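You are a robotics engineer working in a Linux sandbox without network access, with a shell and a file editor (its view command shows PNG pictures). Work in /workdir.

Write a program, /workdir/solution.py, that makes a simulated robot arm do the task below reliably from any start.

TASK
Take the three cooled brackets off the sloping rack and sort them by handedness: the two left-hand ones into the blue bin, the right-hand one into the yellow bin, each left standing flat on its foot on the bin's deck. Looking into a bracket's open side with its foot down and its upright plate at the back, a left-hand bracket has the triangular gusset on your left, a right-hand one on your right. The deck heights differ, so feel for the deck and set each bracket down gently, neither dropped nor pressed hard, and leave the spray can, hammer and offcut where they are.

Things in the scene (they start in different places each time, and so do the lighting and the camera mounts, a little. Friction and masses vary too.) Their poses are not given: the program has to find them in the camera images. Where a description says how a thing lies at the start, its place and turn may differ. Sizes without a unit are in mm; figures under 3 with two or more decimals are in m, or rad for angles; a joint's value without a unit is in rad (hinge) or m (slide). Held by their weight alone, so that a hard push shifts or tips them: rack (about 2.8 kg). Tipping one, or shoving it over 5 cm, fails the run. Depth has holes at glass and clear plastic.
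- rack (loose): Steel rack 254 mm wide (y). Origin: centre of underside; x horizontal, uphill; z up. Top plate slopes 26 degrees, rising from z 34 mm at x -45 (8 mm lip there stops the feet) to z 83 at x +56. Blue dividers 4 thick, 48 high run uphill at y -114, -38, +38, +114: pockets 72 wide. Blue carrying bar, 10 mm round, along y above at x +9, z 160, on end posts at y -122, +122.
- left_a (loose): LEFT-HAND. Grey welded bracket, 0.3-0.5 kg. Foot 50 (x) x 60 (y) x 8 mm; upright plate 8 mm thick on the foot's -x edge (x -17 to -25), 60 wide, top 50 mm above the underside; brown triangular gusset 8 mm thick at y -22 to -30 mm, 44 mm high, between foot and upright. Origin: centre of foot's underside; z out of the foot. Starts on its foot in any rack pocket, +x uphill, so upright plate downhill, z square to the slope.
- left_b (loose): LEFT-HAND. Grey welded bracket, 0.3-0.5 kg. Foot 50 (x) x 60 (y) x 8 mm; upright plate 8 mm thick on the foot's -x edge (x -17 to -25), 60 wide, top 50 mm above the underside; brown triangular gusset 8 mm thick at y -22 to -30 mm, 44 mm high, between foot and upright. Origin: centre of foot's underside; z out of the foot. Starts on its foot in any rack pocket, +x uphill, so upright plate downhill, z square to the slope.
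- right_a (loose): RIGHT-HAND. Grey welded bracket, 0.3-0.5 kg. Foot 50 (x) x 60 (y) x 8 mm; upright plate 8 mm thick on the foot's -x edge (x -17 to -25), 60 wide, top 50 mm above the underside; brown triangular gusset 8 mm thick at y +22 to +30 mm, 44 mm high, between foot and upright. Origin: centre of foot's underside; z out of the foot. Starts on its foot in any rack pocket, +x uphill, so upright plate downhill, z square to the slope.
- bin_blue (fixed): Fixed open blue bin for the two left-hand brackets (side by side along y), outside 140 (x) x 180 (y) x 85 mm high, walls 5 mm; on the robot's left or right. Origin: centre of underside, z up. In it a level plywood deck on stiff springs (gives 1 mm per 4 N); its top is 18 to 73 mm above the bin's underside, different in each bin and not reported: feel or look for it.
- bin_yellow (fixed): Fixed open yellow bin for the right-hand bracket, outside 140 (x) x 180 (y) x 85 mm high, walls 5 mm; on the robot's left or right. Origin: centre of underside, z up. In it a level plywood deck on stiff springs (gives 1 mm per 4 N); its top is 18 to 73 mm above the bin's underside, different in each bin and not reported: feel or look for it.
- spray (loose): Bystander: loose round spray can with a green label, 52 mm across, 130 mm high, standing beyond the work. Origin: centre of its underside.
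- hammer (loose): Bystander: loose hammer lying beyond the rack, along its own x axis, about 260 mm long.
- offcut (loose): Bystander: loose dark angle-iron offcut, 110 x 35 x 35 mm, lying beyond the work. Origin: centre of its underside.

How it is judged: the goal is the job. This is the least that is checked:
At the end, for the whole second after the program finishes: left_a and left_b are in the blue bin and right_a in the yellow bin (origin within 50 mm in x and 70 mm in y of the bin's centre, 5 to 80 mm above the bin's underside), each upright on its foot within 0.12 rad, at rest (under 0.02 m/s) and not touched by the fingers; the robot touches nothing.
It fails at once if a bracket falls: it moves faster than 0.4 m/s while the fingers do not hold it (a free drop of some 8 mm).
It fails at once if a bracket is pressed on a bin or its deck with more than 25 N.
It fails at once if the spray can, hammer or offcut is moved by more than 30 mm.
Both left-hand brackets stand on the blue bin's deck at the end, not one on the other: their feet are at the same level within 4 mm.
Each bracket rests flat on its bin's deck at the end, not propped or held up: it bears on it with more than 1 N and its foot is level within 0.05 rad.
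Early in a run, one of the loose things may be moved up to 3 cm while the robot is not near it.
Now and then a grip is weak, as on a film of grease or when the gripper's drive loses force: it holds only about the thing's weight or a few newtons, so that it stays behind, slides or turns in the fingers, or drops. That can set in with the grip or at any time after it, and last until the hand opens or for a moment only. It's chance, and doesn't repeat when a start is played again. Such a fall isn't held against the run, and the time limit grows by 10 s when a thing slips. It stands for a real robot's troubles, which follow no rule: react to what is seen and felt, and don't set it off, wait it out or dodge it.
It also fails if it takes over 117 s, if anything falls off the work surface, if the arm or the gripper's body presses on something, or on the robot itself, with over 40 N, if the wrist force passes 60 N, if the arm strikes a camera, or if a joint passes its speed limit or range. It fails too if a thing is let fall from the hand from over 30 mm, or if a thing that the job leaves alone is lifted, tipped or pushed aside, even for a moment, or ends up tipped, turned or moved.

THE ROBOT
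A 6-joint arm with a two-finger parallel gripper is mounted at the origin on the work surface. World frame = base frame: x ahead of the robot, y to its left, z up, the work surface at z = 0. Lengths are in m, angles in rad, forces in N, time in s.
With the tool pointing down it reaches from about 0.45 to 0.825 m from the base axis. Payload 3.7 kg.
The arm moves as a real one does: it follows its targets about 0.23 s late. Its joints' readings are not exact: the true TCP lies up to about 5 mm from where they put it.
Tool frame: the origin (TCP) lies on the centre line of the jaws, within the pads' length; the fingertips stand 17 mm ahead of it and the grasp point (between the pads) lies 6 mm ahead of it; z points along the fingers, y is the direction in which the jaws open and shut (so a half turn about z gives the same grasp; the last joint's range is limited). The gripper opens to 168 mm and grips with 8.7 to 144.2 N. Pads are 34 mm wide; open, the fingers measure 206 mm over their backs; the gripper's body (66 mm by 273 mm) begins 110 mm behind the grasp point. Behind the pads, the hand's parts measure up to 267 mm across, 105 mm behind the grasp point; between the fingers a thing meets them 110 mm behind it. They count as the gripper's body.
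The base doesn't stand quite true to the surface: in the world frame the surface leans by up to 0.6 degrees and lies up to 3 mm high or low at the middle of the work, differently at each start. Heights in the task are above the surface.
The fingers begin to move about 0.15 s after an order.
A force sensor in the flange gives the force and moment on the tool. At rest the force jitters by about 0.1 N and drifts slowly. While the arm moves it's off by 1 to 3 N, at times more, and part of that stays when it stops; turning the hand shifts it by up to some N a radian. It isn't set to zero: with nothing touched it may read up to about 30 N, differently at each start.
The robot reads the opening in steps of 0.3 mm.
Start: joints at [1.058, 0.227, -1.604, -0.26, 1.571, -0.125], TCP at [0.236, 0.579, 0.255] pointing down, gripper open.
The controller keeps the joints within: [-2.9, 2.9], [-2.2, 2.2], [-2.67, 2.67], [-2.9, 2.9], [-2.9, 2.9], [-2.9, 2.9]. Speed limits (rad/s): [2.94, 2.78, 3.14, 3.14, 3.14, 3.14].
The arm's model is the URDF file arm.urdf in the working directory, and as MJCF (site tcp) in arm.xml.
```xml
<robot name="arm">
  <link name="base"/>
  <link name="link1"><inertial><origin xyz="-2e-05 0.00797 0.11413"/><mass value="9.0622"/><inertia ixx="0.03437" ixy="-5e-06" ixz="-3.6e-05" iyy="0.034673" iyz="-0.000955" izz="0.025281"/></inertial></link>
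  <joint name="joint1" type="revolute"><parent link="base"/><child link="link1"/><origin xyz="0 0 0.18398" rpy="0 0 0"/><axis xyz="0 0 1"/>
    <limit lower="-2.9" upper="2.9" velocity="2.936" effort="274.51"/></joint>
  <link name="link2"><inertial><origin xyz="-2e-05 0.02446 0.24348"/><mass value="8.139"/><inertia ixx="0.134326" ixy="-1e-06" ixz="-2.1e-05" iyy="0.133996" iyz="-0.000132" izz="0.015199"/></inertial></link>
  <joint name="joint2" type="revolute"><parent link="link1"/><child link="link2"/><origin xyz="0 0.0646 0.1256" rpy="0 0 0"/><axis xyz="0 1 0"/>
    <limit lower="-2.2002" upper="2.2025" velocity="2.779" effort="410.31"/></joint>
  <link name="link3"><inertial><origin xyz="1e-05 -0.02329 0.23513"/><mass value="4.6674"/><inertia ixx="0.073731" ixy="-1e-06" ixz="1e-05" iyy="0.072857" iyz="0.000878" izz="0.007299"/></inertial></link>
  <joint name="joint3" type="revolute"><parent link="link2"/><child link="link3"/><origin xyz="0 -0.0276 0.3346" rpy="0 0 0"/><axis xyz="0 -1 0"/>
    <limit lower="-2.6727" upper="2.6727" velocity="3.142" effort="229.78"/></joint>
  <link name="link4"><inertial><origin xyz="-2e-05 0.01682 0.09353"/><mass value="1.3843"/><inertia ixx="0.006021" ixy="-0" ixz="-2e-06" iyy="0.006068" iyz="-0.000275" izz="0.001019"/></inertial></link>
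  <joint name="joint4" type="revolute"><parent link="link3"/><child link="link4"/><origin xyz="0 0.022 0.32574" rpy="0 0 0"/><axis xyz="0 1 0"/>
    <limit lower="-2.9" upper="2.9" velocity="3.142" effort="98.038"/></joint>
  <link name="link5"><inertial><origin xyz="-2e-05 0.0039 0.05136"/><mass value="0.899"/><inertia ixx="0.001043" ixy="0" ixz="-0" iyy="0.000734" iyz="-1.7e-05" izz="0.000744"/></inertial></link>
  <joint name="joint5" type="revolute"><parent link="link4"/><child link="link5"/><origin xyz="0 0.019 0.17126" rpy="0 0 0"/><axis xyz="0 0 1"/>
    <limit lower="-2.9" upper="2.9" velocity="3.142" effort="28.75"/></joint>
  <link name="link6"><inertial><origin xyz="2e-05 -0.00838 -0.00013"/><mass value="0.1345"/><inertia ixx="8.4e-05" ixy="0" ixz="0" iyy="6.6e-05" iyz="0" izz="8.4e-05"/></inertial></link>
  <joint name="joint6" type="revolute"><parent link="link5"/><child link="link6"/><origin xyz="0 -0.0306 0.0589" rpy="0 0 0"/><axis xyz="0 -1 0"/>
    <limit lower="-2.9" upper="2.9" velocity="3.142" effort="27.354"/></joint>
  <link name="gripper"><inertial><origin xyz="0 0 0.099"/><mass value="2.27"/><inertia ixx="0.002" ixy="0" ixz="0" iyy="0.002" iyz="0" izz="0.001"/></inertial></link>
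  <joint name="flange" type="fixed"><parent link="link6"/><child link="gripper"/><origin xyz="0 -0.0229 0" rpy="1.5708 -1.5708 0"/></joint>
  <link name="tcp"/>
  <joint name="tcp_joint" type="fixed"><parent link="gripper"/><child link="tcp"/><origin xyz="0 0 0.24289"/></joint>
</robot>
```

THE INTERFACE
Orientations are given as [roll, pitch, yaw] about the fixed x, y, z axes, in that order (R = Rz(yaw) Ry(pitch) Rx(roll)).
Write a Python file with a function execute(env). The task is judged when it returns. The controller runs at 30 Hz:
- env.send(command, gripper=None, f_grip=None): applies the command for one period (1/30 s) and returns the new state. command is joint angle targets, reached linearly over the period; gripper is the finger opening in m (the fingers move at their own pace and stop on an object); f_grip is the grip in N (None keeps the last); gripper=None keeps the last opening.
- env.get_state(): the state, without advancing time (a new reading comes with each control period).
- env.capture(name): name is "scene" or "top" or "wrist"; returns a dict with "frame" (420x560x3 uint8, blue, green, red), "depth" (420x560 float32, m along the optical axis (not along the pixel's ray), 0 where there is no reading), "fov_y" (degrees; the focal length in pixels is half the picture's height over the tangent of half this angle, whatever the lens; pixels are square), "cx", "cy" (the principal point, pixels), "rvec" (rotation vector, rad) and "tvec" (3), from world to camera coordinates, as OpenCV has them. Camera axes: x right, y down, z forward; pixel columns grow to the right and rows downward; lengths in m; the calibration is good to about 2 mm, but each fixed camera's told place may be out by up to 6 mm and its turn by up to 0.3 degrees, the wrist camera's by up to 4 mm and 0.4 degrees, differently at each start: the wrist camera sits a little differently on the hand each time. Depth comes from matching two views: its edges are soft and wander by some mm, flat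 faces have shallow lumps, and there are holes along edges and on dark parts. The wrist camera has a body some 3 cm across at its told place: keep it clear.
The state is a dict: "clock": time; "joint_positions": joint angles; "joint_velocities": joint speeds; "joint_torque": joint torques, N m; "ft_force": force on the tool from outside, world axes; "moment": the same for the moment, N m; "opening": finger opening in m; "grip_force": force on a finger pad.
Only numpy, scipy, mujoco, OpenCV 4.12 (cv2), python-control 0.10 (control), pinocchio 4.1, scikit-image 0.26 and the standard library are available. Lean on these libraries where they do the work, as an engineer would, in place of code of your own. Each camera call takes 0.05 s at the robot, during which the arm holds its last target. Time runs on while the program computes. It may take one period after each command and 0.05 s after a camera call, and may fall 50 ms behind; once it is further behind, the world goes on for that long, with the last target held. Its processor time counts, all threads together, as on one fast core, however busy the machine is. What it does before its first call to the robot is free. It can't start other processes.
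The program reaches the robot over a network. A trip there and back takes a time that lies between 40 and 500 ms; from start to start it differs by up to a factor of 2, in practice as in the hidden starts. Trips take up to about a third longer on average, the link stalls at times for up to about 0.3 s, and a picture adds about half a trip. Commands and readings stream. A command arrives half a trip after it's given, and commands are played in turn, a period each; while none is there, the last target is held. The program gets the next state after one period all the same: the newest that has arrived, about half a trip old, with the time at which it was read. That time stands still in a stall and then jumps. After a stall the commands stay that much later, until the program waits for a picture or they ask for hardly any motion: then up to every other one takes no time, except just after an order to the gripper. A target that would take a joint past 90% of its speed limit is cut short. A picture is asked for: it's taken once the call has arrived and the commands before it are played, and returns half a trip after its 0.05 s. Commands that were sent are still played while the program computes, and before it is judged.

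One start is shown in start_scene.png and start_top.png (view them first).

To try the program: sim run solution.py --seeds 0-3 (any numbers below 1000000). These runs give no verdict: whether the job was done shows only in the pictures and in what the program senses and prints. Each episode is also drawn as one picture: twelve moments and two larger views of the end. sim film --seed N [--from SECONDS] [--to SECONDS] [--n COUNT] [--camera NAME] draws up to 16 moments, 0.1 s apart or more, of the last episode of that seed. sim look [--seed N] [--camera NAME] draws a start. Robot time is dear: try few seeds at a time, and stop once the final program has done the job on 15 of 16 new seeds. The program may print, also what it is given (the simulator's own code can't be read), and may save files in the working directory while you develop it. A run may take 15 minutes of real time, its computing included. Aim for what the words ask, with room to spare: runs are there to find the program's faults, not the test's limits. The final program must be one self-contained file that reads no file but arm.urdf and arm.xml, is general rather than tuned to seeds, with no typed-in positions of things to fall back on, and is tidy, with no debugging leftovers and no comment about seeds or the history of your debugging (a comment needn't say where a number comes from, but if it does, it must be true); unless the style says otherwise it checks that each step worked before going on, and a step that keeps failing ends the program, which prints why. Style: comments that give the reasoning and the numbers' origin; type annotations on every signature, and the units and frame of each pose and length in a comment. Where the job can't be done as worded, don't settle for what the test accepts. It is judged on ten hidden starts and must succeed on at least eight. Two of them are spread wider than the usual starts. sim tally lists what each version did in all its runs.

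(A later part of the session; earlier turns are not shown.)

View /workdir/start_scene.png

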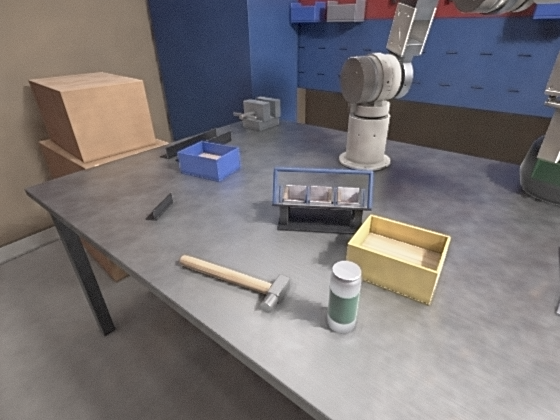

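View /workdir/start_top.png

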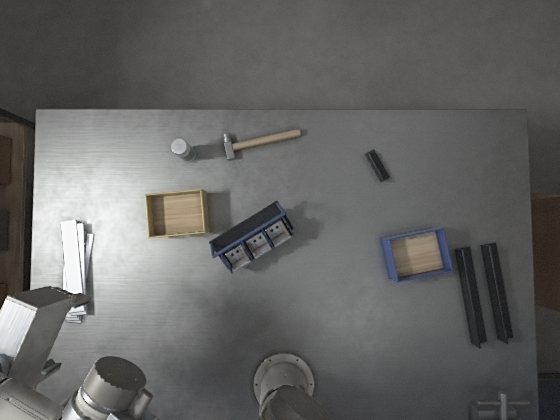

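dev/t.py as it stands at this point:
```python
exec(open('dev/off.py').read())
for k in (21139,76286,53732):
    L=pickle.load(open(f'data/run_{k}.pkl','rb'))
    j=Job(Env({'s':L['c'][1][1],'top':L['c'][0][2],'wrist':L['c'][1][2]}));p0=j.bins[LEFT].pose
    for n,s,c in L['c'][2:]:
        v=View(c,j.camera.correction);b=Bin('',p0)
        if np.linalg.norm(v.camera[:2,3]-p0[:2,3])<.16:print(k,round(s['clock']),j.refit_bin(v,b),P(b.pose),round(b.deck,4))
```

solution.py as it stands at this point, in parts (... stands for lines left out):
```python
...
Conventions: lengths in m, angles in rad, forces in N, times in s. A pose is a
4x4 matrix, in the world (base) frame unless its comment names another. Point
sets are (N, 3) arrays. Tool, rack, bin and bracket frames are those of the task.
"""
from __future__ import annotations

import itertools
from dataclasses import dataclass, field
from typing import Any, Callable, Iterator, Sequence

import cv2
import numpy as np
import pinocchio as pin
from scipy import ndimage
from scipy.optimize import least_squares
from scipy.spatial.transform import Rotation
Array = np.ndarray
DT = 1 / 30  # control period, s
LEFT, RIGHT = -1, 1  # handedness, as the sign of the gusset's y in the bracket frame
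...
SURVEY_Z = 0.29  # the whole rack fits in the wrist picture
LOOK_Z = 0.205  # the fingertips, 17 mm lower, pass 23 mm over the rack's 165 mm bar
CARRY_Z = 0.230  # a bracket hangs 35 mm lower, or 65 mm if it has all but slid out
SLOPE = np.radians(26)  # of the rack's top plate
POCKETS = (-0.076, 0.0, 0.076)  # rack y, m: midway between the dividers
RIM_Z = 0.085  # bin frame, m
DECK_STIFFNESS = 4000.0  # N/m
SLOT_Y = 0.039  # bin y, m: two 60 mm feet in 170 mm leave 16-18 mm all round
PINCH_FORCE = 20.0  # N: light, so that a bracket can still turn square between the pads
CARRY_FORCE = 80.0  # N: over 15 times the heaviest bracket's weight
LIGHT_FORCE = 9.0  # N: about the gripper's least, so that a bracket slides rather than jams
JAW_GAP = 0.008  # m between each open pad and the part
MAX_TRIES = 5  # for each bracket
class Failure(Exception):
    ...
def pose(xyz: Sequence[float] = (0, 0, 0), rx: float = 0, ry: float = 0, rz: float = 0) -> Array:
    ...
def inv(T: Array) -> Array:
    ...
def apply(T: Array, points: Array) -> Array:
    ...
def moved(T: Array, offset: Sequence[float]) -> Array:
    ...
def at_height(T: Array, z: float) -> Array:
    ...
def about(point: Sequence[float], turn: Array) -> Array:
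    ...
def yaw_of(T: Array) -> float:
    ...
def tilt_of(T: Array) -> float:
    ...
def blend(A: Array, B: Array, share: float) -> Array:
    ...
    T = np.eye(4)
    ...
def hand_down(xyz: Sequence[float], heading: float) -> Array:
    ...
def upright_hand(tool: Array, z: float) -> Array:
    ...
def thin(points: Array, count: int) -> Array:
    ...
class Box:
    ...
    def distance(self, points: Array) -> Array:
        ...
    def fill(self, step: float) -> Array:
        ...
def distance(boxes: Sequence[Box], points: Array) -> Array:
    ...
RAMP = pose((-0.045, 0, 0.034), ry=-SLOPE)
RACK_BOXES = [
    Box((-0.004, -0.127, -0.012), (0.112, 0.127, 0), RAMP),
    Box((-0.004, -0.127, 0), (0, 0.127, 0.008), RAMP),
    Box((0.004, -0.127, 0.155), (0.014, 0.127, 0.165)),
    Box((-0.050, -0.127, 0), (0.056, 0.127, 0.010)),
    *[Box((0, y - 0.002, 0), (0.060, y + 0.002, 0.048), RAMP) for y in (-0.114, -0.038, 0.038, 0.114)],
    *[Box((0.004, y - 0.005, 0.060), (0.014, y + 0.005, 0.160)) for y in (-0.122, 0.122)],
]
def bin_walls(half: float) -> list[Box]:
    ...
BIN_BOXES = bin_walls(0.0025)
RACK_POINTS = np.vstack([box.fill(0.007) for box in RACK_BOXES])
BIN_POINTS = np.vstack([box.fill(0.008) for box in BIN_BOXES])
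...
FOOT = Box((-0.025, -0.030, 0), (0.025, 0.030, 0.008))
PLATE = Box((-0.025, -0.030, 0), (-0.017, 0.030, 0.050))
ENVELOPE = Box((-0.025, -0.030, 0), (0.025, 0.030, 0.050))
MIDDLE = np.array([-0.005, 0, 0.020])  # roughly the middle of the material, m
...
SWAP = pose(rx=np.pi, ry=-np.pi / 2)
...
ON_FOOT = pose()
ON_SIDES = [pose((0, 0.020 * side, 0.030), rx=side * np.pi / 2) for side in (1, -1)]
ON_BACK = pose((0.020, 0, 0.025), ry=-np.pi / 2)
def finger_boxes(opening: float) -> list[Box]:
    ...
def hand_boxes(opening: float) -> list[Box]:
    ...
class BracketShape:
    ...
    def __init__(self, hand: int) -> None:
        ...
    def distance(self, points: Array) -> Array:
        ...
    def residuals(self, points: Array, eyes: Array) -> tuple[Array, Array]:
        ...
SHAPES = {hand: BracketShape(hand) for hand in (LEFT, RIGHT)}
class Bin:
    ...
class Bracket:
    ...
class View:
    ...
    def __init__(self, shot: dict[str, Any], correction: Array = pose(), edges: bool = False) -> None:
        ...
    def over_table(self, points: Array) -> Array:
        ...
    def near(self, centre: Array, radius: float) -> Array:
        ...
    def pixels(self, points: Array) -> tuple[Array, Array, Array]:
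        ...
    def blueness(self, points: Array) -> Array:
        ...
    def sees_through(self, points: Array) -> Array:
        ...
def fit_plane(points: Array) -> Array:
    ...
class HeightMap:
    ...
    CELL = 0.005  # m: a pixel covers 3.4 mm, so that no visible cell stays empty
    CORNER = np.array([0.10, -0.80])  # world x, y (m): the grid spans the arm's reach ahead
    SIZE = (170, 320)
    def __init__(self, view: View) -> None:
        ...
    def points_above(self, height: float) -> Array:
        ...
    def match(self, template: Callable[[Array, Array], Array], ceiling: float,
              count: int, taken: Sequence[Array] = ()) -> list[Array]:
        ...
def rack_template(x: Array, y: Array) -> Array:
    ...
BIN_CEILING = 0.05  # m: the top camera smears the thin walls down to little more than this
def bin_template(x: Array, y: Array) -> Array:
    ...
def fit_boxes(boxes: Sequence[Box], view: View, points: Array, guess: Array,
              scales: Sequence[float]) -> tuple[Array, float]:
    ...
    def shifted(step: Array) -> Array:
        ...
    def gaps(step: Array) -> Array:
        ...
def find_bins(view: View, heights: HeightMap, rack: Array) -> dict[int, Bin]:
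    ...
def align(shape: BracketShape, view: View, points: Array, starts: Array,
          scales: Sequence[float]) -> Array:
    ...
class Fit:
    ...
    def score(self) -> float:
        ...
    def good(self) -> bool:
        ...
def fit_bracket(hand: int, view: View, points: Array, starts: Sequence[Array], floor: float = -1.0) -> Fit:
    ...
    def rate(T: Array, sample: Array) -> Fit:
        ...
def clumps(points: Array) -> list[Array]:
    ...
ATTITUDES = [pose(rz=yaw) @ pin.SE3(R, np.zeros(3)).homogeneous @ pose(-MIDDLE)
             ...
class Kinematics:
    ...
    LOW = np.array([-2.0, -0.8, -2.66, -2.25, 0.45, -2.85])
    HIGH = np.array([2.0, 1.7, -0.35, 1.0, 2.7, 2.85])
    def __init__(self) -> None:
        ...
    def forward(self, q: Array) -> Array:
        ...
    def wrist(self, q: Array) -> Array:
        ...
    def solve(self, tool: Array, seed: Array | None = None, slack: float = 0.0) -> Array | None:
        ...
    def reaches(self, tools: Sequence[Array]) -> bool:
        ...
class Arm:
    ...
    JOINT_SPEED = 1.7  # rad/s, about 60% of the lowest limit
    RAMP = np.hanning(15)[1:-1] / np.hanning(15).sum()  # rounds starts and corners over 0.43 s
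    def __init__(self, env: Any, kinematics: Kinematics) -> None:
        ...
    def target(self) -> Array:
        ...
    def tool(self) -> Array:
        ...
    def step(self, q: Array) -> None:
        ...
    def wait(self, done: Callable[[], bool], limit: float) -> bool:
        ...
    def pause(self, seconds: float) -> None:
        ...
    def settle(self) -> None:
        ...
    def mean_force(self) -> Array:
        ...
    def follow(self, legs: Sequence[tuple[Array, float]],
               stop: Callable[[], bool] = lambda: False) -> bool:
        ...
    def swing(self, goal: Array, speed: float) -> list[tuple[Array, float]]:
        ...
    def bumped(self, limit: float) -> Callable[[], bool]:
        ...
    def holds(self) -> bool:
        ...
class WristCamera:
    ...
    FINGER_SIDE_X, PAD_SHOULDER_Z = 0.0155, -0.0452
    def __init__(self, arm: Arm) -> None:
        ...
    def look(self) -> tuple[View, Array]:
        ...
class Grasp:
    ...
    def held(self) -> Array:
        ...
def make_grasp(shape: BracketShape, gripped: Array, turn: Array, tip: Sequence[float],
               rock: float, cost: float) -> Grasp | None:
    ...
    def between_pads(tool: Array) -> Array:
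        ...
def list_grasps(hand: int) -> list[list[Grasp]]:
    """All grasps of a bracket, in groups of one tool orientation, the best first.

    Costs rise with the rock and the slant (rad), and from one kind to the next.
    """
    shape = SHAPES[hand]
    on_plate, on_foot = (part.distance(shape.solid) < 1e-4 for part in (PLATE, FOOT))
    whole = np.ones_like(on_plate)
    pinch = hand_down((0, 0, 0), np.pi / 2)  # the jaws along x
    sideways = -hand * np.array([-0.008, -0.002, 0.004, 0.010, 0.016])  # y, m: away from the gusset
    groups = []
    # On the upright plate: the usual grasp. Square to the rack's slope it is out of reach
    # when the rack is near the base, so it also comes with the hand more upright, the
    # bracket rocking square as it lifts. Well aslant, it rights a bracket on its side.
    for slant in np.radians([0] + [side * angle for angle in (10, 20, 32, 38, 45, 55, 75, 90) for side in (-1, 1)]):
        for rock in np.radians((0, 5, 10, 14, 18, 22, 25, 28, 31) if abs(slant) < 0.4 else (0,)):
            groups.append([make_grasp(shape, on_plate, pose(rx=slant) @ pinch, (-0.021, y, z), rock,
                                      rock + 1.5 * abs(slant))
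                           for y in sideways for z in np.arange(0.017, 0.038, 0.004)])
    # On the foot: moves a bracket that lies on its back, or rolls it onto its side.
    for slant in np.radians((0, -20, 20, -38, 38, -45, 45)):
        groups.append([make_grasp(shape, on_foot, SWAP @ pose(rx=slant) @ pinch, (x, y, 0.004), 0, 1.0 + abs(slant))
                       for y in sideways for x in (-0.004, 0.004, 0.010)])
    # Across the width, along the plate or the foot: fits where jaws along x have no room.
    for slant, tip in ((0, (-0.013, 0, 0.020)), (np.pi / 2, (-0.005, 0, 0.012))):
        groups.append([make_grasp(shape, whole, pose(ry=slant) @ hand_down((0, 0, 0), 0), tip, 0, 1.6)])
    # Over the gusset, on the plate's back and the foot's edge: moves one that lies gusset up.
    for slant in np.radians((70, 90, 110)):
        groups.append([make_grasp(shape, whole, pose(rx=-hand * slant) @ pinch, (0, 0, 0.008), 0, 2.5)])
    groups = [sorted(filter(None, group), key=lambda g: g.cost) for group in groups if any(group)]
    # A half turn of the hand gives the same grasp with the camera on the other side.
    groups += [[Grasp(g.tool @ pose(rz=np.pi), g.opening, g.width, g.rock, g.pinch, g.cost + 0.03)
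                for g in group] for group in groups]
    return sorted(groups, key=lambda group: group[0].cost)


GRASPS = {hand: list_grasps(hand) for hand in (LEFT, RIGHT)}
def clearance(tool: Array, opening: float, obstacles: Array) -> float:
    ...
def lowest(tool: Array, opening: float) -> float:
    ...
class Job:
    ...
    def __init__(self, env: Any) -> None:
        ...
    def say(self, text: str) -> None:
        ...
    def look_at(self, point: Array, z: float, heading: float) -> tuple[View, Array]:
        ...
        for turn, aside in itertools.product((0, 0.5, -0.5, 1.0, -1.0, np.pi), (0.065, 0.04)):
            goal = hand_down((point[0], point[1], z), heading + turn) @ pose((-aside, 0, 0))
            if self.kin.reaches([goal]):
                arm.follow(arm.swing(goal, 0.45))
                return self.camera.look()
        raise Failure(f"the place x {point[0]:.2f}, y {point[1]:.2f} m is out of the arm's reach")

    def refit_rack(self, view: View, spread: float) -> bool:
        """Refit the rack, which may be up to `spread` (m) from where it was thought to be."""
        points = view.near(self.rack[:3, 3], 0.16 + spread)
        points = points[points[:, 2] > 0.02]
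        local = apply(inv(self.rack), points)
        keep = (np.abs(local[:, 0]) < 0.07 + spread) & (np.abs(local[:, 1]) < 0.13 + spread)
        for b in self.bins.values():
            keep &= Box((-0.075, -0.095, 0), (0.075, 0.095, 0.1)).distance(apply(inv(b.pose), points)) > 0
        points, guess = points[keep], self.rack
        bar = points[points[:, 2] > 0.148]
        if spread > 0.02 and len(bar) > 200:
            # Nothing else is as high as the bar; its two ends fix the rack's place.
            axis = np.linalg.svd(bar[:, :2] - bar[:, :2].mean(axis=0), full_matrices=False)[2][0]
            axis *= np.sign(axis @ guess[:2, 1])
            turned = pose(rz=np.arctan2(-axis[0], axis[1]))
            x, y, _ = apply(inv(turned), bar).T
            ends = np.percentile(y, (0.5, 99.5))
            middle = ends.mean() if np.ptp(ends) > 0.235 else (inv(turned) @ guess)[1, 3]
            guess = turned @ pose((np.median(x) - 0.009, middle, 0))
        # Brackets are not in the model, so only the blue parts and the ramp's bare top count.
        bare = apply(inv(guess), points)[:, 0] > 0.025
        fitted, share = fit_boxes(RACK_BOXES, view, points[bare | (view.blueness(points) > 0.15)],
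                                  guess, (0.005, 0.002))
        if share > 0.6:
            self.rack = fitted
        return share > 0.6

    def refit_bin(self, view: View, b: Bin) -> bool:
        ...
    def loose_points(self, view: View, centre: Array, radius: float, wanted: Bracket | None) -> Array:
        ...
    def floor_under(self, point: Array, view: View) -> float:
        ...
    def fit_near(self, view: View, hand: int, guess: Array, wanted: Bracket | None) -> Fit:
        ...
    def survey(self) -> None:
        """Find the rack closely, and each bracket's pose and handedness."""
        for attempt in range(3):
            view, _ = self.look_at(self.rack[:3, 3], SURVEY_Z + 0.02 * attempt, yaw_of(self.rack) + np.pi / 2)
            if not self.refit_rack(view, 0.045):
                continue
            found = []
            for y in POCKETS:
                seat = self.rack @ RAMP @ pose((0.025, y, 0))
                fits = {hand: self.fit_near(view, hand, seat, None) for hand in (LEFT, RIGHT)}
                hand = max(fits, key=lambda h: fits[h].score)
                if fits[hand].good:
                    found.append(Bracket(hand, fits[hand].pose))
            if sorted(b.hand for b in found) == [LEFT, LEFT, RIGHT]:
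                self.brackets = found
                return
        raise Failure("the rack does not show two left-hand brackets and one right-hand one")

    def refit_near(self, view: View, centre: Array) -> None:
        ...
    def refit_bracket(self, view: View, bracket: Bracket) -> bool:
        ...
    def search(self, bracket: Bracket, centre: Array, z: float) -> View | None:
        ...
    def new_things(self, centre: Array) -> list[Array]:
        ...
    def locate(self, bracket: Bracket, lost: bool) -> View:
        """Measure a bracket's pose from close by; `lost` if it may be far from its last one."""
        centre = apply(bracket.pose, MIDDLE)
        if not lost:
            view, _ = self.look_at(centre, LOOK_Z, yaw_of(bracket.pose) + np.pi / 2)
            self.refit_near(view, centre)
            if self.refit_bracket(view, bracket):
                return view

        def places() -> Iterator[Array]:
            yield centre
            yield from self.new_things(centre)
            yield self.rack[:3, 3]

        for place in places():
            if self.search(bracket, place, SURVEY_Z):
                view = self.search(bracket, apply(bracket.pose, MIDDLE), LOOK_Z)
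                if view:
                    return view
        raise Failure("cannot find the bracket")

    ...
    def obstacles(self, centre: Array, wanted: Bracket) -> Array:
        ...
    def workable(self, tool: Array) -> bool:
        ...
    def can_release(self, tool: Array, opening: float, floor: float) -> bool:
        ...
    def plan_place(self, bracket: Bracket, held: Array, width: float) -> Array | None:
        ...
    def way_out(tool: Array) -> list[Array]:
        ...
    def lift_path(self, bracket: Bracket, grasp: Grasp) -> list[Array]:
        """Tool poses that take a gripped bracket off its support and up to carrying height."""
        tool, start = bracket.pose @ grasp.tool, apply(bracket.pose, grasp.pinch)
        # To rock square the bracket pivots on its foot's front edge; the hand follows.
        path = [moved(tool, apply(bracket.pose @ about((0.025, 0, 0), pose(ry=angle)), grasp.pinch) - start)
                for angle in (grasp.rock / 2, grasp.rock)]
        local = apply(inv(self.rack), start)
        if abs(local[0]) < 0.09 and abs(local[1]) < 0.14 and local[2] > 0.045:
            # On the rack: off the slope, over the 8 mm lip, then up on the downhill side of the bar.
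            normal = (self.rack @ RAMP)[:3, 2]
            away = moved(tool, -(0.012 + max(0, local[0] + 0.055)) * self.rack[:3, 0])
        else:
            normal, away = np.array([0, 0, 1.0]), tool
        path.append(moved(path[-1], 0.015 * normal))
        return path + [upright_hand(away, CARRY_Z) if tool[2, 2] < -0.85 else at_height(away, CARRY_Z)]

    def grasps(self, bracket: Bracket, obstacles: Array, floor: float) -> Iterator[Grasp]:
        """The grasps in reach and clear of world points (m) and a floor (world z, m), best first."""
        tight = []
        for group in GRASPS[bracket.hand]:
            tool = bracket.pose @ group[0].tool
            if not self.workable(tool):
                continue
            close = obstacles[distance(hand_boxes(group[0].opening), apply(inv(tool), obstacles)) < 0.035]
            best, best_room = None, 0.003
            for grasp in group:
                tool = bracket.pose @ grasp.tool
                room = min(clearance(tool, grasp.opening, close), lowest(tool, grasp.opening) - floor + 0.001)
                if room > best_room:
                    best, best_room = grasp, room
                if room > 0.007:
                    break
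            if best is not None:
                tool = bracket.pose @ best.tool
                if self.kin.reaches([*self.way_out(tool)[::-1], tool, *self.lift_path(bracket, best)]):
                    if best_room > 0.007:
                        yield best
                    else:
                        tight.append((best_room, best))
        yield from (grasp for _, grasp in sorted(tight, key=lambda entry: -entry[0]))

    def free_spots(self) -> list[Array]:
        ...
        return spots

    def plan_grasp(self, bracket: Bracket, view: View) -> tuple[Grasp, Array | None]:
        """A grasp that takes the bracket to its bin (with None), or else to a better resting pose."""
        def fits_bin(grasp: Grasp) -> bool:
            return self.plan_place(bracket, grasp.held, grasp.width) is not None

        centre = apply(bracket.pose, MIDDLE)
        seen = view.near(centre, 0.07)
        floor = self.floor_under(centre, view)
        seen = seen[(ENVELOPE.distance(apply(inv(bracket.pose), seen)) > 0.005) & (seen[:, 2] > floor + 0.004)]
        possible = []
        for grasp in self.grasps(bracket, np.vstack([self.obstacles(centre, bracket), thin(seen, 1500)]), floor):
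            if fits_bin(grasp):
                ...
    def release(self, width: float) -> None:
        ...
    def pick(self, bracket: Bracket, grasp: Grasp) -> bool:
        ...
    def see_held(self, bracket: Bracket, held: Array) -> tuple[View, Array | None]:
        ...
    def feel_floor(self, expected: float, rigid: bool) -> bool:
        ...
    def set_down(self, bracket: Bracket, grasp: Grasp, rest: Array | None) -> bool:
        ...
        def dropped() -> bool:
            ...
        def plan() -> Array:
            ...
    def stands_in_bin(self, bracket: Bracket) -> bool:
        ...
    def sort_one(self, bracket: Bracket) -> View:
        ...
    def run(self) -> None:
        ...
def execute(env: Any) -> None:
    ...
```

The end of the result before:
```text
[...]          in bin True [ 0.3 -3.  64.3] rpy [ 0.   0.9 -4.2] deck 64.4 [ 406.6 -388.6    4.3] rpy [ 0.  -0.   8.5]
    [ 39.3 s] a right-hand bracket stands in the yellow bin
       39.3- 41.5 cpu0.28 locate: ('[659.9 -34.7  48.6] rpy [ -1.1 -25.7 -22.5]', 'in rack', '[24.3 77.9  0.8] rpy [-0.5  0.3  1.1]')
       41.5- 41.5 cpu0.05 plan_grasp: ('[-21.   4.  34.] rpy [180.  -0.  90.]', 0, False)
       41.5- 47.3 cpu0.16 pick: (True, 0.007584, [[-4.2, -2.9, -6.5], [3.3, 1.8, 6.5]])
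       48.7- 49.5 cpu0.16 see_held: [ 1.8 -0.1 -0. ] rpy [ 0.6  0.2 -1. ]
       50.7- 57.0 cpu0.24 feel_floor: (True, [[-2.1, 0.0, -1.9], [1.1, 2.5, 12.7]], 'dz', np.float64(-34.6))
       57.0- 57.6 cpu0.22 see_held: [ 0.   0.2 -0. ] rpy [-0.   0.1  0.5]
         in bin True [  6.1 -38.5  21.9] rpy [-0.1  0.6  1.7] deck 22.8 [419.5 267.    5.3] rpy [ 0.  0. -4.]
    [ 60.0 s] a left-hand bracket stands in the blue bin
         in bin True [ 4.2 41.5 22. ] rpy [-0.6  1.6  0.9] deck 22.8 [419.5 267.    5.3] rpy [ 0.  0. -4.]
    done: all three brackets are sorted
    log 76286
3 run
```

```bash
cd /workdir; cat > dev/p.py <<'E'
exec(open('dev/ed.py').read())
sub('''        if share > 0.6:
            self.rack = fitted
''','''        if share > 0.6:
            for bracket in filter(self.on_rack, self.brackets):
                bracket.pose = fitted @ inv(self.rack) @ bracket.pose
            self.rack = fitted
''')
sub('''        """Refit the rack, which may be up to `spread` (m) from where it was thought to be."""''','''        """Refit the rack, with what lies on it; it may be up to `spread` (m) from where it was."""''')
sub("    def refit_rack(",'''    def on_rack(self, bracket: Bracket) -> bool:
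        x, y, z = apply(inv(self.rack) @ bracket.pose, MIDDLE)
        return abs(x) < 0.07 and abs(y) < 0.13 and z > 0.04

    def find_rack(self, z: float) -> View | None:
        """Look at the whole rack from TCP height z (m) and refit it; the view if that worked."""
        view, _ = self.look_at(self.rack[:3, 3], z, yaw_of(self.rack) + np.pi / 2)
        return view if self.refit_rack(view, 0.045) else None  # it may have been shifted by 3 cm

    def refit_rack(''')
between("            view, _ = self.look_at(self.rack[:3, 3], SURVEY_Z + 0.02","                continue",'''            view = self.find_rack(SURVEY_Z + 0.02 * attempt)
            if view is None:
''')
between("        centre = apply(bracket.pose, MIDDLE)\n        if not lost:","        def places()",'''        def close_look() -> View | None:
            view, _ = self.look_at(apply(bracket.pose, MIDDLE), LOOK_Z, yaw_of(bracket.pose) + np.pi / 2)
            if not self.on_rack(bracket):
                self.refit_near(view, apply(bracket.pose, MIDDLE))
            elif not self.refit_rack(view, 0.01):
                return None
            return view if self.refit_bracket(view, bracket) else None

        if not lost:
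            view = close_look()
            if view is None and self.on_rack(bracket) and self.find_rack(SURVEY_Z):
                view = close_look()
            if view is not None:
                return view
        centre = apply(bracket.pose, MIDDLE)

''')
sub('''        local = apply(inv(self.rack), start)
        if abs(local[0]) < 0.09 and abs(local[1]) < 0.14 and local[2] > 0.045:
''','''        if self.on_rack(bracket):
''')
sub('''            away = moved(tool, -(0.012 + max(0, local[0] + 0.055)) * self.rack[:3, 0])
''','''            uphill = max(0, apply(inv(self.rack), start)[0] + 0.055)  # of where it is when seated, m
            away = moved(tool, -(0.012 + uphill) * self.rack[:3, 0])
''')
sub("g.pinch, g.cost + 0.03)","g.pinch, g.cost)")
sub("    groups += [[Grasp(g.tool @ pose(rz=np.pi), g.opening, g.width, g.rock, g.pinch, g.cost)\n                for g in group] for group in groups]\n    return sorted(groups, key=lambda group: group[0].cost)","    return groups + [[replace(g, tool=g.tool @ pose(rz=np.pi)) for g in group] for group in groups]")
sub("dataclass, field","dataclass, field, replace")
sub("in groups of one tool orientation, the best first.","in groups of one tool orientation, the best first in each.")
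sub('''        for group in GRASPS[bracket.hand]:
''','''        side = (inv(bracket.pose) @ self.arm.target)[:3, 0]  # of two equal grasps, take the lesser turn
        for group in sorted(GRASPS[bracket.hand], key=lambda g: g[0].cost - 0.02 * side @ g[0].tool[:3, 0]):
''')
E
python3 dev/p.py; cat > dev/t.py <<'E'
exec(open('dev/off.py').read())
import copy
for k in (50693,76286,57044):
    L=pickle.load(open(f'data/run_{k}.pkl','rb'))
    j=Job(Env({'s':L['c'][1][1],'top':L['c'][0][2],'wrist':L['c'][1][2]}))
    def view(i):
        j.arm.env.d['wrist']=L['c'][i][2];j.arm.state=j.arm.env.d['s']=L['c'][i][1];return j.camera.look()
    sv,cv=view(2),view(3);j.look_at=lambda p,z,h:sv if z>.25 else cv
    r0=j.rack;j.survey();R=j.rack;B=copy.deepcopy(j.brackets);j.locate(j.brackets[0],False);T=j.brackets[0].pose;row='';row2=''
    for d in (.008,.016,.03):
      for a in np.arange(0,6.28,.785):
        S=pose((d*np.cos(a),d*np.sin(a),0))@about(R[:3,3],pose(rz=.06*np.sin(3*a)))
        j.rack=S@R;j.brackets=[Bracket(b.hand,S@b.pose) for b in B]
        try:j.locate(j.brackets[0],False);row+=' %.0f'%(np.linalg.norm((j.brackets[0].pose-T)[:3,3])*1e3)
        except Exception as e:row+=' X'
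        j.rack=S@r0;j.brackets=[]
        try:j.survey();row2+=' %.0f'%(np.linalg.norm((j.rack-R)[:3,3])*1e3)
        except Failure:row2+=' X'
    print(k,row,'|',row2)
E
OMP_NUM_THREADS=1 python3 dev/t.py
```

```text
import 16.34297275543213 [130, 130]
50693  0 0 0 0 0 0 0 0 0 0 0 0 0 0 0 0 0 0 0 0 0 0 0 0 |  0 0 0 0 0 0 0 0 0 0 0 0 0 0 0 0 0 0 0 0 0 0 0 0
76286  0 0 0 0 0 0 0 0 0 0 0 0 0 0 0 0 0 0 0 0 0 0 0 0 |  0 3 1 0 3 2 3 2 3 1 0 3 2 3 0 3 3 1 1 3 3 3 3 0
57044  0 0 0 0 1 0 0 0 0 0 0 0 1 0 0 0 0 0 0 0 0 0 0 0 |  3 0 3 0 0 0 1 0 3 3 1 1 1 0 1 0 3 3 1 1 0 0 0 0
```

```bash
cd /workdir; wc solution.py; awk 'length>110{print FILENAME": "FNR": "length}' solution.py; sed -n '1,480p' solution.py
```

```bash
cd /workdir; sed -n '481,900p' solution.py
```

```bash
cd /workdir; sed -n '901,1500p' solution.py
```

```text
 1363  9116 69907 solution.py
solution.py: 769: 116
solution.py: 776: 116
solution.py: 820: 112
solution.py: 987: 112
solution.py: 1030: 115
solution.py: 1064: 113
solution.py: 1152: 111
solution.py: 1154: 113
solution.py: 1164: 113
solution.py: 1165: 115
solution.py: 1291: 115
"""Sort three welded brackets from a sloping rack into two bins by handedness.

The top camera finds the rack and the bins roughly. The wrist camera, calibrated
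on the fingers it sees, gives every pose that the hand relies on. Each bracket is
pinched by its upright plate, looked at in the hand, lowered until the deck is
felt, released and looked at again. One that slips is found and picked up anew.

Conventions: lengths in m, angles in rad, forces in N, times in s. A pose is a
4x4 matrix, in the world (base) frame unless its comment names another. Point
sets are (N, 3) arrays. Tool, rack, bin and bracket frames are those of the task.
"""
from __future__ import annotations

import itertools
from dataclasses import dataclass, field, replace
from typing import Any, Callable, Iterator, Sequence

import cv2
import numpy as np
import pinocchio as pin
from scipy import ndimage
from scipy.optimize import least_squares
from scipy.spatial.transform import Rotation

Array = np.ndarray

DT = 1 / 30  # control period, s
LEFT, RIGHT = -1, 1  # handedness, as the sign of the gusset's y in the bracket frame

# Heights of the TCP (world z, m).
SURVEY_Z = 0.29  # the whole rack fits in the wrist picture
LOOK_Z = 0.205  # the fingertips, 17 mm lower, pass 23 mm over the rack's 165 mm bar
CARRY_Z = 0.230  # a bracket hangs 35 mm lower, or 65 mm if it has all but slid out

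SLOPE = np.radians(26)  # of the rack's top plate
POCKETS = (-0.076, 0.0, 0.076)  # rack y, m: midway between the dividers
RIM_Z = 0.085  # bin frame, m
DECK_STIFFNESS = 4000.0  # N/m
SLOT_Y = 0.039  # bin y, m: two 60 mm feet in 170 mm leave 16-18 mm all round

PINCH_FORCE = 20.0  # N: light, so that a bracket can still turn square between the pads
CARRY_FORCE = 80.0  # N: over 15 times the heaviest bracket's weight
LIGHT_FORCE = 9.0  # N: about the gripper's least, so that a bracket slides rather than jams
JAW_GAP = 0.008  # m between each open pad and the part
MAX_TRIES = 5  # for each bracket


class Failure(Exception):
    """A step did not work; the message says why."""


# ------------------------------------------------------------------- geometry

def pose(xyz: Sequence[float] = (0, 0, 0), rx: float = 0, ry: float = 0, rz: float = 0) -> Array:
    """Pose with origin xyz (m) and orientation Rz Ry Rx (rad), in any parent frame."""
    return pin.SE3(pin.rpy.rpyToMatrix(rx, ry, rz), np.array(xyz, float)).homogeneous


def inv(T: Array) -> Array:
    return np.linalg.inv(T)


def apply(T: Array, points: Array) -> Array:
    """Points (m) taken from the frame of pose T into its parent frame."""
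    return points @ T[:3, :3].T + T[:3, 3]


def moved(T: Array, offset: Sequence[float]) -> Array:
    """Pose T shifted by offset (m, parent frame)."""
    return pose(offset) @ T


def at_height(T: Array, z: float) -> Array:
    """Pose T shifted to height z (m, parent frame)."""
    return moved(T, (0, 0, z - T[2, 3]))


def about(point: Sequence[float], turn: Array) -> Array:
    """The rotation `turn` (a pose) carried out about a point (m, same frame)."""
    return pose(point) @ turn @ pose(-np.asarray(point))


def yaw_of(T: Array) -> float:
    """Heading (rad) of a pose's x axis."""
    return float(np.arctan2(T[1, 0], T[0, 0]))


def tilt_of(T: Array) -> float:
    """Angle (rad) between a pose's z axis and its parent's."""
    return float(np.arccos(np.clip(T[2, 2], -1, 1)))


def blend(A: Array, B: Array, share: float) -> Array:
    """The pose a share of the way from A to B, along a straight line."""
    T = np.eye(4)
    T[:3, :3] = A[:3, :3] @ pin.exp3(share * pin.log3(A[:3, :3].T @ B[:3, :3]))
    T[:3, 3] = A[:3, 3] + share * (B[:3, 3] - A[:3, 3])
    return T


def hand_down(xyz: Sequence[float], heading: float) -> Array:
    """Tool pose at xyz (m) pointing down, its x axis (the camera's side) at `heading` (rad)."""
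    return pose(xyz, rx=np.pi, rz=heading)


def upright_hand(tool: Array, z: float) -> Array:
    """A tool pose turned the shortest way to point down, at world height z (m)."""
    heading = np.arctan2(tool[1, 0] + tool[0, 1], tool[0, 0] - tool[1, 1])
    return hand_down((tool[0, 3], tool[1, 3], z), heading)


def thin(points: Array, count: int) -> Array:
    """At most `count` of the points, evenly picked."""
    return points[np.linspace(0, len(points) - 1, min(count, len(points))).astype(int)]


@dataclass
class Box:
    """A box between two opposite corners (m), given in `frame` (a pose in its owner's frame)."""
    low: Sequence[float]
    high: Sequence[float]
    frame: Array = field(default_factory=pose)

    def distance(self, points: Array) -> Array:
        """Signed distance (m) of points in the owner's frame: negative inside."""
        local = (points - self.frame[:3, 3]) @ self.frame[:3, :3]
        beyond = np.maximum(self.low - local, local - self.high)
        return np.linalg.norm(np.maximum(beyond, 0), axis=1) + np.minimum(beyond.max(axis=1), 0)

    def fill(self, step: float) -> Array:
        """Points (m, owner's frame) that fill the box, at most `step` (m) apart."""
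        axes = [np.linspace(a, b, int(np.ceil((b - a) / step - 1e-6)) + 1)
                for a, b in zip(self.low, self.high)]
        return apply(self.frame, np.stack(np.meshgrid(*axes), -1).reshape(-1, 3))


def distance(boxes: Sequence[Box], points: Array) -> Array:
    """Signed distance (m) from each point to the nearest box, all in one frame."""
    return np.min([box.distance(points) for box in boxes], axis=0)


# --------------------------------------------------------------------- shapes

# Rack frame. Sizes are the task's, but for the dividers' length and the base
# plate, which were read off wrist pictures. RAMP has its origin at the lip.
RAMP = pose((-0.045, 0, 0.034), ry=-SLOPE)
RACK_BOXES = [
    Box((-0.004, -0.127, -0.012), (0.112, 0.127, 0), RAMP),
    Box((-0.004, -0.127, 0), (0, 0.127, 0.008), RAMP),
    Box((0.004, -0.127, 0.155), (0.014, 0.127, 0.165)),
    Box((-0.050, -0.127, 0), (0.056, 0.127, 0.010)),
    *[Box((0, y - 0.002, 0), (0.060, y + 0.002, 0.048), RAMP) for y in (-0.114, -0.038, 0.038, 0.114)],
    *[Box((0.004, y - 0.005, 0.060), (0.014, y + 0.005, 0.160)) for y in (-0.122, 0.122)],
]


def bin_walls(half: float) -> list[Box]:
    """A bin's four walls in its frame, `half` (m) to each side of their middle planes."""
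    return ([Box((x - half, -0.090, 0), (x + half, 0.090, RIM_Z)) for x in (-0.0675, 0.0675)]
            + [Box((-0.070, y - half, 0), (0.070, y + half, RIM_Z)) for y in (-0.0875, 0.0875)])


BIN_BOXES = bin_walls(0.0025)
RACK_POINTS = np.vstack([box.fill(0.007) for box in RACK_BOXES])
BIN_POINTS = np.vstack([box.fill(0.008) for box in BIN_BOXES])

# Bracket frame.
FOOT = Box((-0.025, -0.030, 0), (0.025, 0.030, 0.008))
PLATE = Box((-0.025, -0.030, 0), (-0.017, 0.030, 0.050))
ENVELOPE = Box((-0.025, -0.030, 0), (0.025, 0.030, 0.050))
MIDDLE = np.array([-0.005, 0, 0.020])  # roughly the middle of the material, m
# The half turn that exchanges the directions of foot and plate.
SWAP = pose(rx=np.pi, ry=-np.pi / 2)
# Ways to rest on a level floor at z = 0, MIDDLE about over the origin. Each is turned
# so that the next move rolls it about x: the hand tilts best about the line from the
# base, along which x will be laid.
ON_FOOT = pose()
ON_SIDES = [pose((0, 0.020 * side, 0.030), rx=side * np.pi / 2) for side in (1, -1)]
ON_BACK = pose((0.020, 0, 0.025), ry=-np.pi / 2)


def finger_boxes(opening: float) -> list[Box]:
    """The fingers at an opening (m), tool frame. They reach far back, to cover the way in."""
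    return [Box((-0.017, y - 0.0095, -0.3), (0.017, y + 0.0095, 0.017))
            for y in (-opening / 2 - 0.0095, opening / 2 + 0.0095)]


def hand_boxes(opening: float) -> list[Box]:
    """Fingers, their carriers, body, camera and wrist at an opening (m), tool frame."""
    reach = opening / 2 + 0.050  # the carriers span 267 mm at an opening of 168 mm
    return finger_boxes(opening) + [
        Box((-0.028, -reach, -0.3), (0.028, reach, -0.093)),
        Box((-0.033, -0.137, -0.3), (0.033, 0.137, -0.104)),
        Box((0, -0.025, -0.3), (0.110, 0.025, -0.177)),
        Box((-0.060, -0.060, -0.36), (0.060, 0.060, -0.240)),
    ]


class BracketShape:
    """A bracket of one handedness as three convex pieces, in the bracket frame (m)."""

    def __init__(self, hand: int) -> None:
        gusset_y = sorted((0.022 * hand, 0.030 * hand))
        gusset = Box((-0.025, gusset_y[0], 0), (0.025, gusset_y[1], 0.044))
        # Inside a piece, normal . p <= offset for each of its seven planes. The
        # seventh is the gusset's sloping edge, from (x, z) = (-17, 44) to (25, 8) mm;
        # for the foot and the plate it lies a metre away.
        edge = np.array([0.036, 0, 0.042]) / np.hypot(0.036, 0.042)
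        self.normals = np.vstack([np.eye(3), -np.eye(3), edge])
        self.offsets = np.array([np.r_[box.high, -np.array(box.low), cut] for box, cut in (
            (FOOT, 1.0), (PLATE, 1.0), (gusset, edge @ (0.025, 0, 0.008)))])
        grid = ENVELOPE.fill(0.002)
        self.solid = grid[self.distance(grid) < 1e-4]
        self.core = thin(grid[self.distance(grid) < -0.0019], 600)

    def distance(self, points: Array) -> Array:
        """Signed distance (m) of points; exact over the faces, a little short at the edges."""
        return ((points @ self.normals.T)[:, None] - self.offsets).max(axis=2).min(axis=1)

    def residuals(self, points: Array, eyes: Array) -> tuple[Array, Array]:
        """Distance (m) to the surface, and its normal, for H sets of points (H, N, 3).

        A point inside the material is matched only to a face turned towards that
        set's camera position in `eyes` (H, 3): else a fit could settle one plate
        thickness off, on a face that cannot be seen.
        """
        gaps = (points @ self.normals.T)[:, :, None] - self.offsets
        hidden = ((eyes @ self.normals.T)[:, None] < self.offsets)[:, None]
        gaps = np.where(hidden & (gaps < 0), -1.0, gaps)
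        piece = gaps.max(axis=3).argmin(axis=2)
        gaps = np.take_along_axis(gaps, piece[..., None, None], 2)[:, :, 0]
        return gaps.max(axis=2), self.normals[gaps.argmax(axis=2)]


SHAPES = {hand: BracketShape(hand) for hand in (LEFT, RIGHT)}


# ----------------------------------------------------------------- the things

@dataclass(eq=False)
class Bin:
    name: str
    pose: Array
    deck: float = 0.018  # height of the deck's top in the bin frame, m: the lowest until measured


@dataclass(eq=False)
class Bracket:
    hand: int
    pose: Array  # where it was last seen
    placed: bool = False


# --------------------------------------------------------------------- vision

class View:
    """One picture as points in the world frame (m)."""

    def __init__(self, shot: dict[str, Any], correction: Array = pose(), edges: bool = False) -> None:
        """`correction` is the camera's true pose in the frame of its told pose.

        With `edges`, the doubtful points along edges are kept: from the top camera,
        thin things such as the rack's bar consist of nothing else.
        """
        told = pin.SE3(cv2.Rodrigues(np.array(shot["rvec"], float))[0],
                       np.array(shot["tvec"], float).ravel()).inverse().homogeneous
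        self.camera = told @ correction
        self.frame, self.depth = shot["frame"], shot["depth"]
        self.focal = self.depth.shape[0] / 2 / np.tan(np.radians(shot["fov_y"]) / 2)  # px
        self.centre = np.array([shot["cx"], shot["cy"]])  # px
        # Soft edges leave curtains of false points along the line of sight. They
        # show as surfaces steeper than about 70 degrees: 5.5 widths over 2 pixels.
        spread = cv2.morphologyEx(self.depth, cv2.MORPH_GRADIENT,
                                  cv2.getStructuringElement(cv2.MORPH_CROSS, (3, 3)))
        sharp = spread < 5.5 * self.depth / self.focal + 0.001
        rows, cols = np.nonzero((self.depth > 0) & (sharp | edges))
        z = self.depth[rows, cols]
        self.points = apply(self.camera, np.stack([(cols - self.centre[0]) * z / self.focal,
                                                   (rows - self.centre[1]) * z / self.focal, z], 1))
        # The least depth (m) within 2 px, as edges wander by that much; 10 where there is none.
        self.nearest = cv2.erode(np.where(self.depth > 0, self.depth, np.float32(10)), np.ones((5, 5)))
        sample = thin(self.points, 6000)
        self.table = fit_plane(sample[np.abs(sample[:, 2]) < 0.025])

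    def over_table(self, points: Array) -> Array:
        """Heights (m) of world points over the work surface as this view shows it."""
        return points[..., 2] - points[..., :2] @ self.table[:2] - self.table[2]

    def near(self, centre: Array, radius: float) -> Array:
        """The points within a horizontal radius (m) of a world position (m)."""
        x, y, _ = self.points.T
        return self.points[(x - centre[0]) ** 2 + (y - centre[1]) ** 2 < radius ** 2]

    def pixels(self, points: Array) -> tuple[Array, Array, Array]:
        """Rows, columns (px) and depths (m) at which world points (m) appear."""
        local = apply(inv(self.camera), points)
        cols, rows = np.round(local[:, :2] / local[:, 2:] * self.focal + self.centre).astype(int).T
        return rows, cols, local[:, 2]

    def blueness(self, points: Array) -> Array:
        """(blue - red) / (blue + red) at some of this view's points: brightness hardly changes it."""
        rows, cols, _ = self.pixels(points)
        blue, _, red = self.frame[rows, cols].astype(float).T
        return (blue - red) / (blue + red + 10)

    def sees_through(self, points: Array) -> Array:
        """For each world point (m), whether the camera sees something else behind it."""
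        rows, cols, depths = self.pixels(points)
        seen = ndimage.map_coordinates(self.nearest, [rows, cols], order=0)
        return (seen > depths + 0.003) & (seen < 9)


def fit_plane(points: Array) -> Array:
    """(a, b, c) of the near-level plane z = a x + b y + c (m) on which most of the points lie."""
    if len(points) < 100:
        return np.zeros(3)
    design = np.c_[points[:, :2], np.ones(len(points))]
    plane = np.array([0, 0, np.percentile(points[:, 2], 35)])
    for band in (0.012, 0.006, 0.003):
        on = np.abs(design @ plane - points[:, 2]) < band
        plane = np.linalg.lstsq(design[on], points[on, 2], rcond=None)[0]
    return plane


class HeightMap:
    """Heights over the work surface (m) on a grid of world x and y, from the top camera."""
    CELL = 0.005  # m: a pixel covers 3.4 mm, so that no visible cell stays empty
    CORNER = np.array([0.10, -0.80])  # world x, y (m): the grid spans the arm's reach ahead
    SIZE = (170, 320)

    def __init__(self, view: View) -> None:
        heights = view.over_table(view.points)
        cells = np.round((view.points[:, :2] - self.CORNER) / self.CELL).astype(int)
        # Whatever is higher than 0.19 m or within 0.2 m of the base axis is the robot.
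        keep = ((cells >= 0) & (cells < self.SIZE)).all(axis=1) & (heights < 0.19)
        keep &= np.hypot(view.points[:, 0], view.points[:, 1]) > 0.2
        grid = np.zeros(self.SIZE, np.float32)
        np.maximum.at(grid, tuple(cells[keep].T), heights[keep].astype(np.float32))
        self.grid = ndimage.grey_closing(grid, 3)  # fills the holes in the depth
        self.xy = np.moveaxis(np.indices(self.SIZE), 0, -1) * self.CELL + self.CORNER

    def points_above(self, height: float) -> Array:
        """The cells that are higher than `height` (m), as world points (m)."""
        high = self.grid > height
        return np.c_[self.xy[high], self.grid[high]]

    def match(self, template: Callable[[Array, Array], Array], ceiling: float,
              count: int, taken: Sequence[Array] = ()) -> list[Array]:
        """The `count` poses, headed within 70 degrees of world x, at which a template fits best.

        The template gives heights (m; NaN for any) at x, y (m) in the thing's frame.
        Heights are cut off at `ceiling` (m); places close to the poses `taken` are out.
        """
        grid = np.minimum(self.grid, ceiling)
        u, v = (np.indices((61, 61)) - 30) * self.CELL
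        yaws, errors = np.radians(np.arange(-70, 71, 7)), []
        for yaw in yaws:
            wanted = template(u * np.cos(yaw) + v * np.sin(yaw), v * np.cos(yaw) - u * np.sin(yaw))
            mask, wanted = np.isfinite(wanted).astype(np.float32), np.nan_to_num(wanted).astype(np.float32)
            squares = cv2.filter2D(grid ** 2, -1, mask) - 2 * cv2.filter2D(grid, -1, wanted)
            errors.append(1 + squares / np.sum(wanted ** 2))  # 0 for a perfect fit, 1 for bare table
        error, turn = np.min(errors, axis=0), np.argmin(errors, axis=0)
        found: list[Array] = []
        for _ in range(count):
            for other in (*taken, *found):
                error[np.linalg.norm(self.xy - other[:2, 3], axis=2) < 0.12] = np.inf
            cell = np.unravel_index(error.argmin(), self.SIZE)
            if error[cell] > 0.5:
                raise Failure("the top camera does not show the rack and both bins")
            found.append(pose((*self.xy[cell], 0), rz=yaws[turn[cell]]))
        return found


def rack_template(x: Array, y: Array) -> Array:
    """The loaded rack from above: heights (m) at rack x, y (m), with bare table round it."""
    heights = np.where(x > 0, 0.056 + x * np.tan(SLOPE), 0.065)
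    heights = np.where(np.abs(x - 0.009) < 0.007, 0.14, heights)
    heights = np.where((x > -0.067) & (x < 0.056) & (np.abs(y) < 0.125), heights, 0)
    return np.where((np.abs(x) < 0.085) & (np.abs(y) < 0.14), heights, np.nan)


BIN_CEILING = 0.05  # m: the top camera smears the thin walls down to little more than this


def bin_template(x: Array, y: Array) -> Array:
    """A bin from above: heights (m) at bin x, y (m), with any deck and bare table round it."""
    outside = np.maximum(np.abs(x) - 0.070, np.abs(y) - 0.090)
    table = np.where((outside > 0.005) & (outside < 0.022), 0, np.nan)
    return np.where((outside > -0.008) & (outside < 0.002), BIN_CEILING, table)


def fit_boxes(boxes: Sequence[Box], view: View, points: Array, guess: Array,
              scales: Sequence[float]) -> tuple[Array, float]:
    """Shift and turn a thing on the table until its boxes meet some of the view's points (m).

    `scales` (m) are the falling distances beyond which a point counts as something
    else. Returns the pose and the share of the points that lie on the boxes.
    """
    guess = moved(guess, (0, 0, -view.over_table(guess[:3, 3])))

    def shifted(step: Array) -> Array:
        return guess @ pose((step[0], step[1], 0), rz=step[2] / 0.1)  # the turn as an arc at 0.1 m

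    def gaps(step: Array) -> Array:
        # The weak pull to the guess holds a direction that a partial view leaves free.
        return np.r_[distance(boxes, apply(inv(shifted(step)), points)), 0.1 * step]

    if len(points) < 200:
        return guess, 0.0
    points, step = thin(points, 400), np.zeros(3)
    for scale in scales:
        step = least_squares(gaps, step, loss="cauchy", f_scale=scale, x_scale=0.01, max_nfev=6).x
    return shifted(step), float(np.mean(np.abs(gaps(step)) < 0.003))


def find_bins(view: View, heights: HeightMap, rack: Array) -> dict[int, Bin]:
    """Both bins from the top camera, by the handedness they are for. `rack` is its pose."""
    found = []
    for place in heights.match(bin_template, BIN_CEILING, 2, [rack]):
        points = view.near(place[:3, 3], 0.13)
        walls = (distance(BIN_BOXES, apply(inv(place), points)) < 0.005) & (view.over_table(points) > 0.02)
        found.append((float(np.mean(view.blueness(points[walls]))), place))
    (low, yellow), (high, blue) = sorted(found, key=lambda entry: entry[0])
    if not high - low > 0.08:
        raise Failure("cannot tell the blue bin from the yellow one")
    return {LEFT: Bin("blue", blue), RIGHT: Bin("yellow", yellow)}


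def align(shape: BracketShape, view: View, points: Array, starts: Array,
          scales: Sequence[float]) -> Array:
    """Robust point-to-plane fits of a bracket to world points (m), from many start poses.

    One Gauss-Newton step for each of the `scales` (m), all poses (H, 4, 4) at once.
    """
    poses = starts @ pose(MIDDLE)  # turning about the middle keeps shift and turn apart
    damping = np.diag([1, 1, 1, 4e-4, 4e-4, 4e-4]) * 0.002 * len(points)  # 4e-4 = (20 mm)^2
    for scale in scales:
        local = (points - poses[:, None, :3, 3]) @ poses[:, :3, :3]
        eyes = ((view.camera[:3, 3] - poses[:, None, :3, 3]) @ poses[:, :3, :3])[:, 0]
        gaps, normals = shape.residuals(local + MIDDLE, eyes + MIDDLE)
        jacobian = np.concatenate([normals, np.cross(local, normals)], axis=2)
        weighted = (jacobian / (1 + (gaps[..., None] / scale) ** 2) ** 2).transpose(0, 2, 1)
        step = np.linalg.solve(weighted @ jacobian + damping, weighted @ gaps[..., None])[..., 0]
        steps = np.tile(np.eye(4), (len(poses), 1, 1))
        steps[:, :3, :3], steps[:, :3, 3] = Rotation.from_rotvec(step[:, 3:]).as_matrix(), step[:, :3]
        poses = poses @ steps
    return poses @ pose(-MIDDLE)


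@dataclass
class Fit:
    """A bracket's pose and how well a view bears it out."""
    pose: Array
    area: float  # m^2 of the picture, at the bracket's distance, that lies on its surface
    stray: float  # share of the points in its envelope that do not
    hollow: float  # share of its material that the camera sees through or that lies under the floor

    @property
    def score(self) -> float:
        return self.area * (1 - self.stray) * (1 - 5 * self.hollow)

    @property
    def good(self) -> bool:
        # A bracket shows 15 to 30 cm^2 in the open and about a third of it in the hand.
        return self.area > 4e-4 and self.stray < 0.25 and self.hollow < 0.06


def fit_bracket(hand: int, view: View, points: Array, starts: Sequence[Array], floor: float = -1.0) -> Fit:
    """The best fit of a bracket to the world points (m), trying each start pose.

    `floor` is the world height (m) of the table or deck beneath it.
    """
    shape = SHAPES[hand]
    if len(points) < 100:
        return Fit(starts[0], 0.0, 1.0, 1.0)

    def rate(T: Array, sample: Array) -> Fit:
        local = apply(inv(T), sample)
        on = np.abs(shape.distance(local)) < 0.0018
        inside = on | (ENVELOPE.distance(local) < 0.004)
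```

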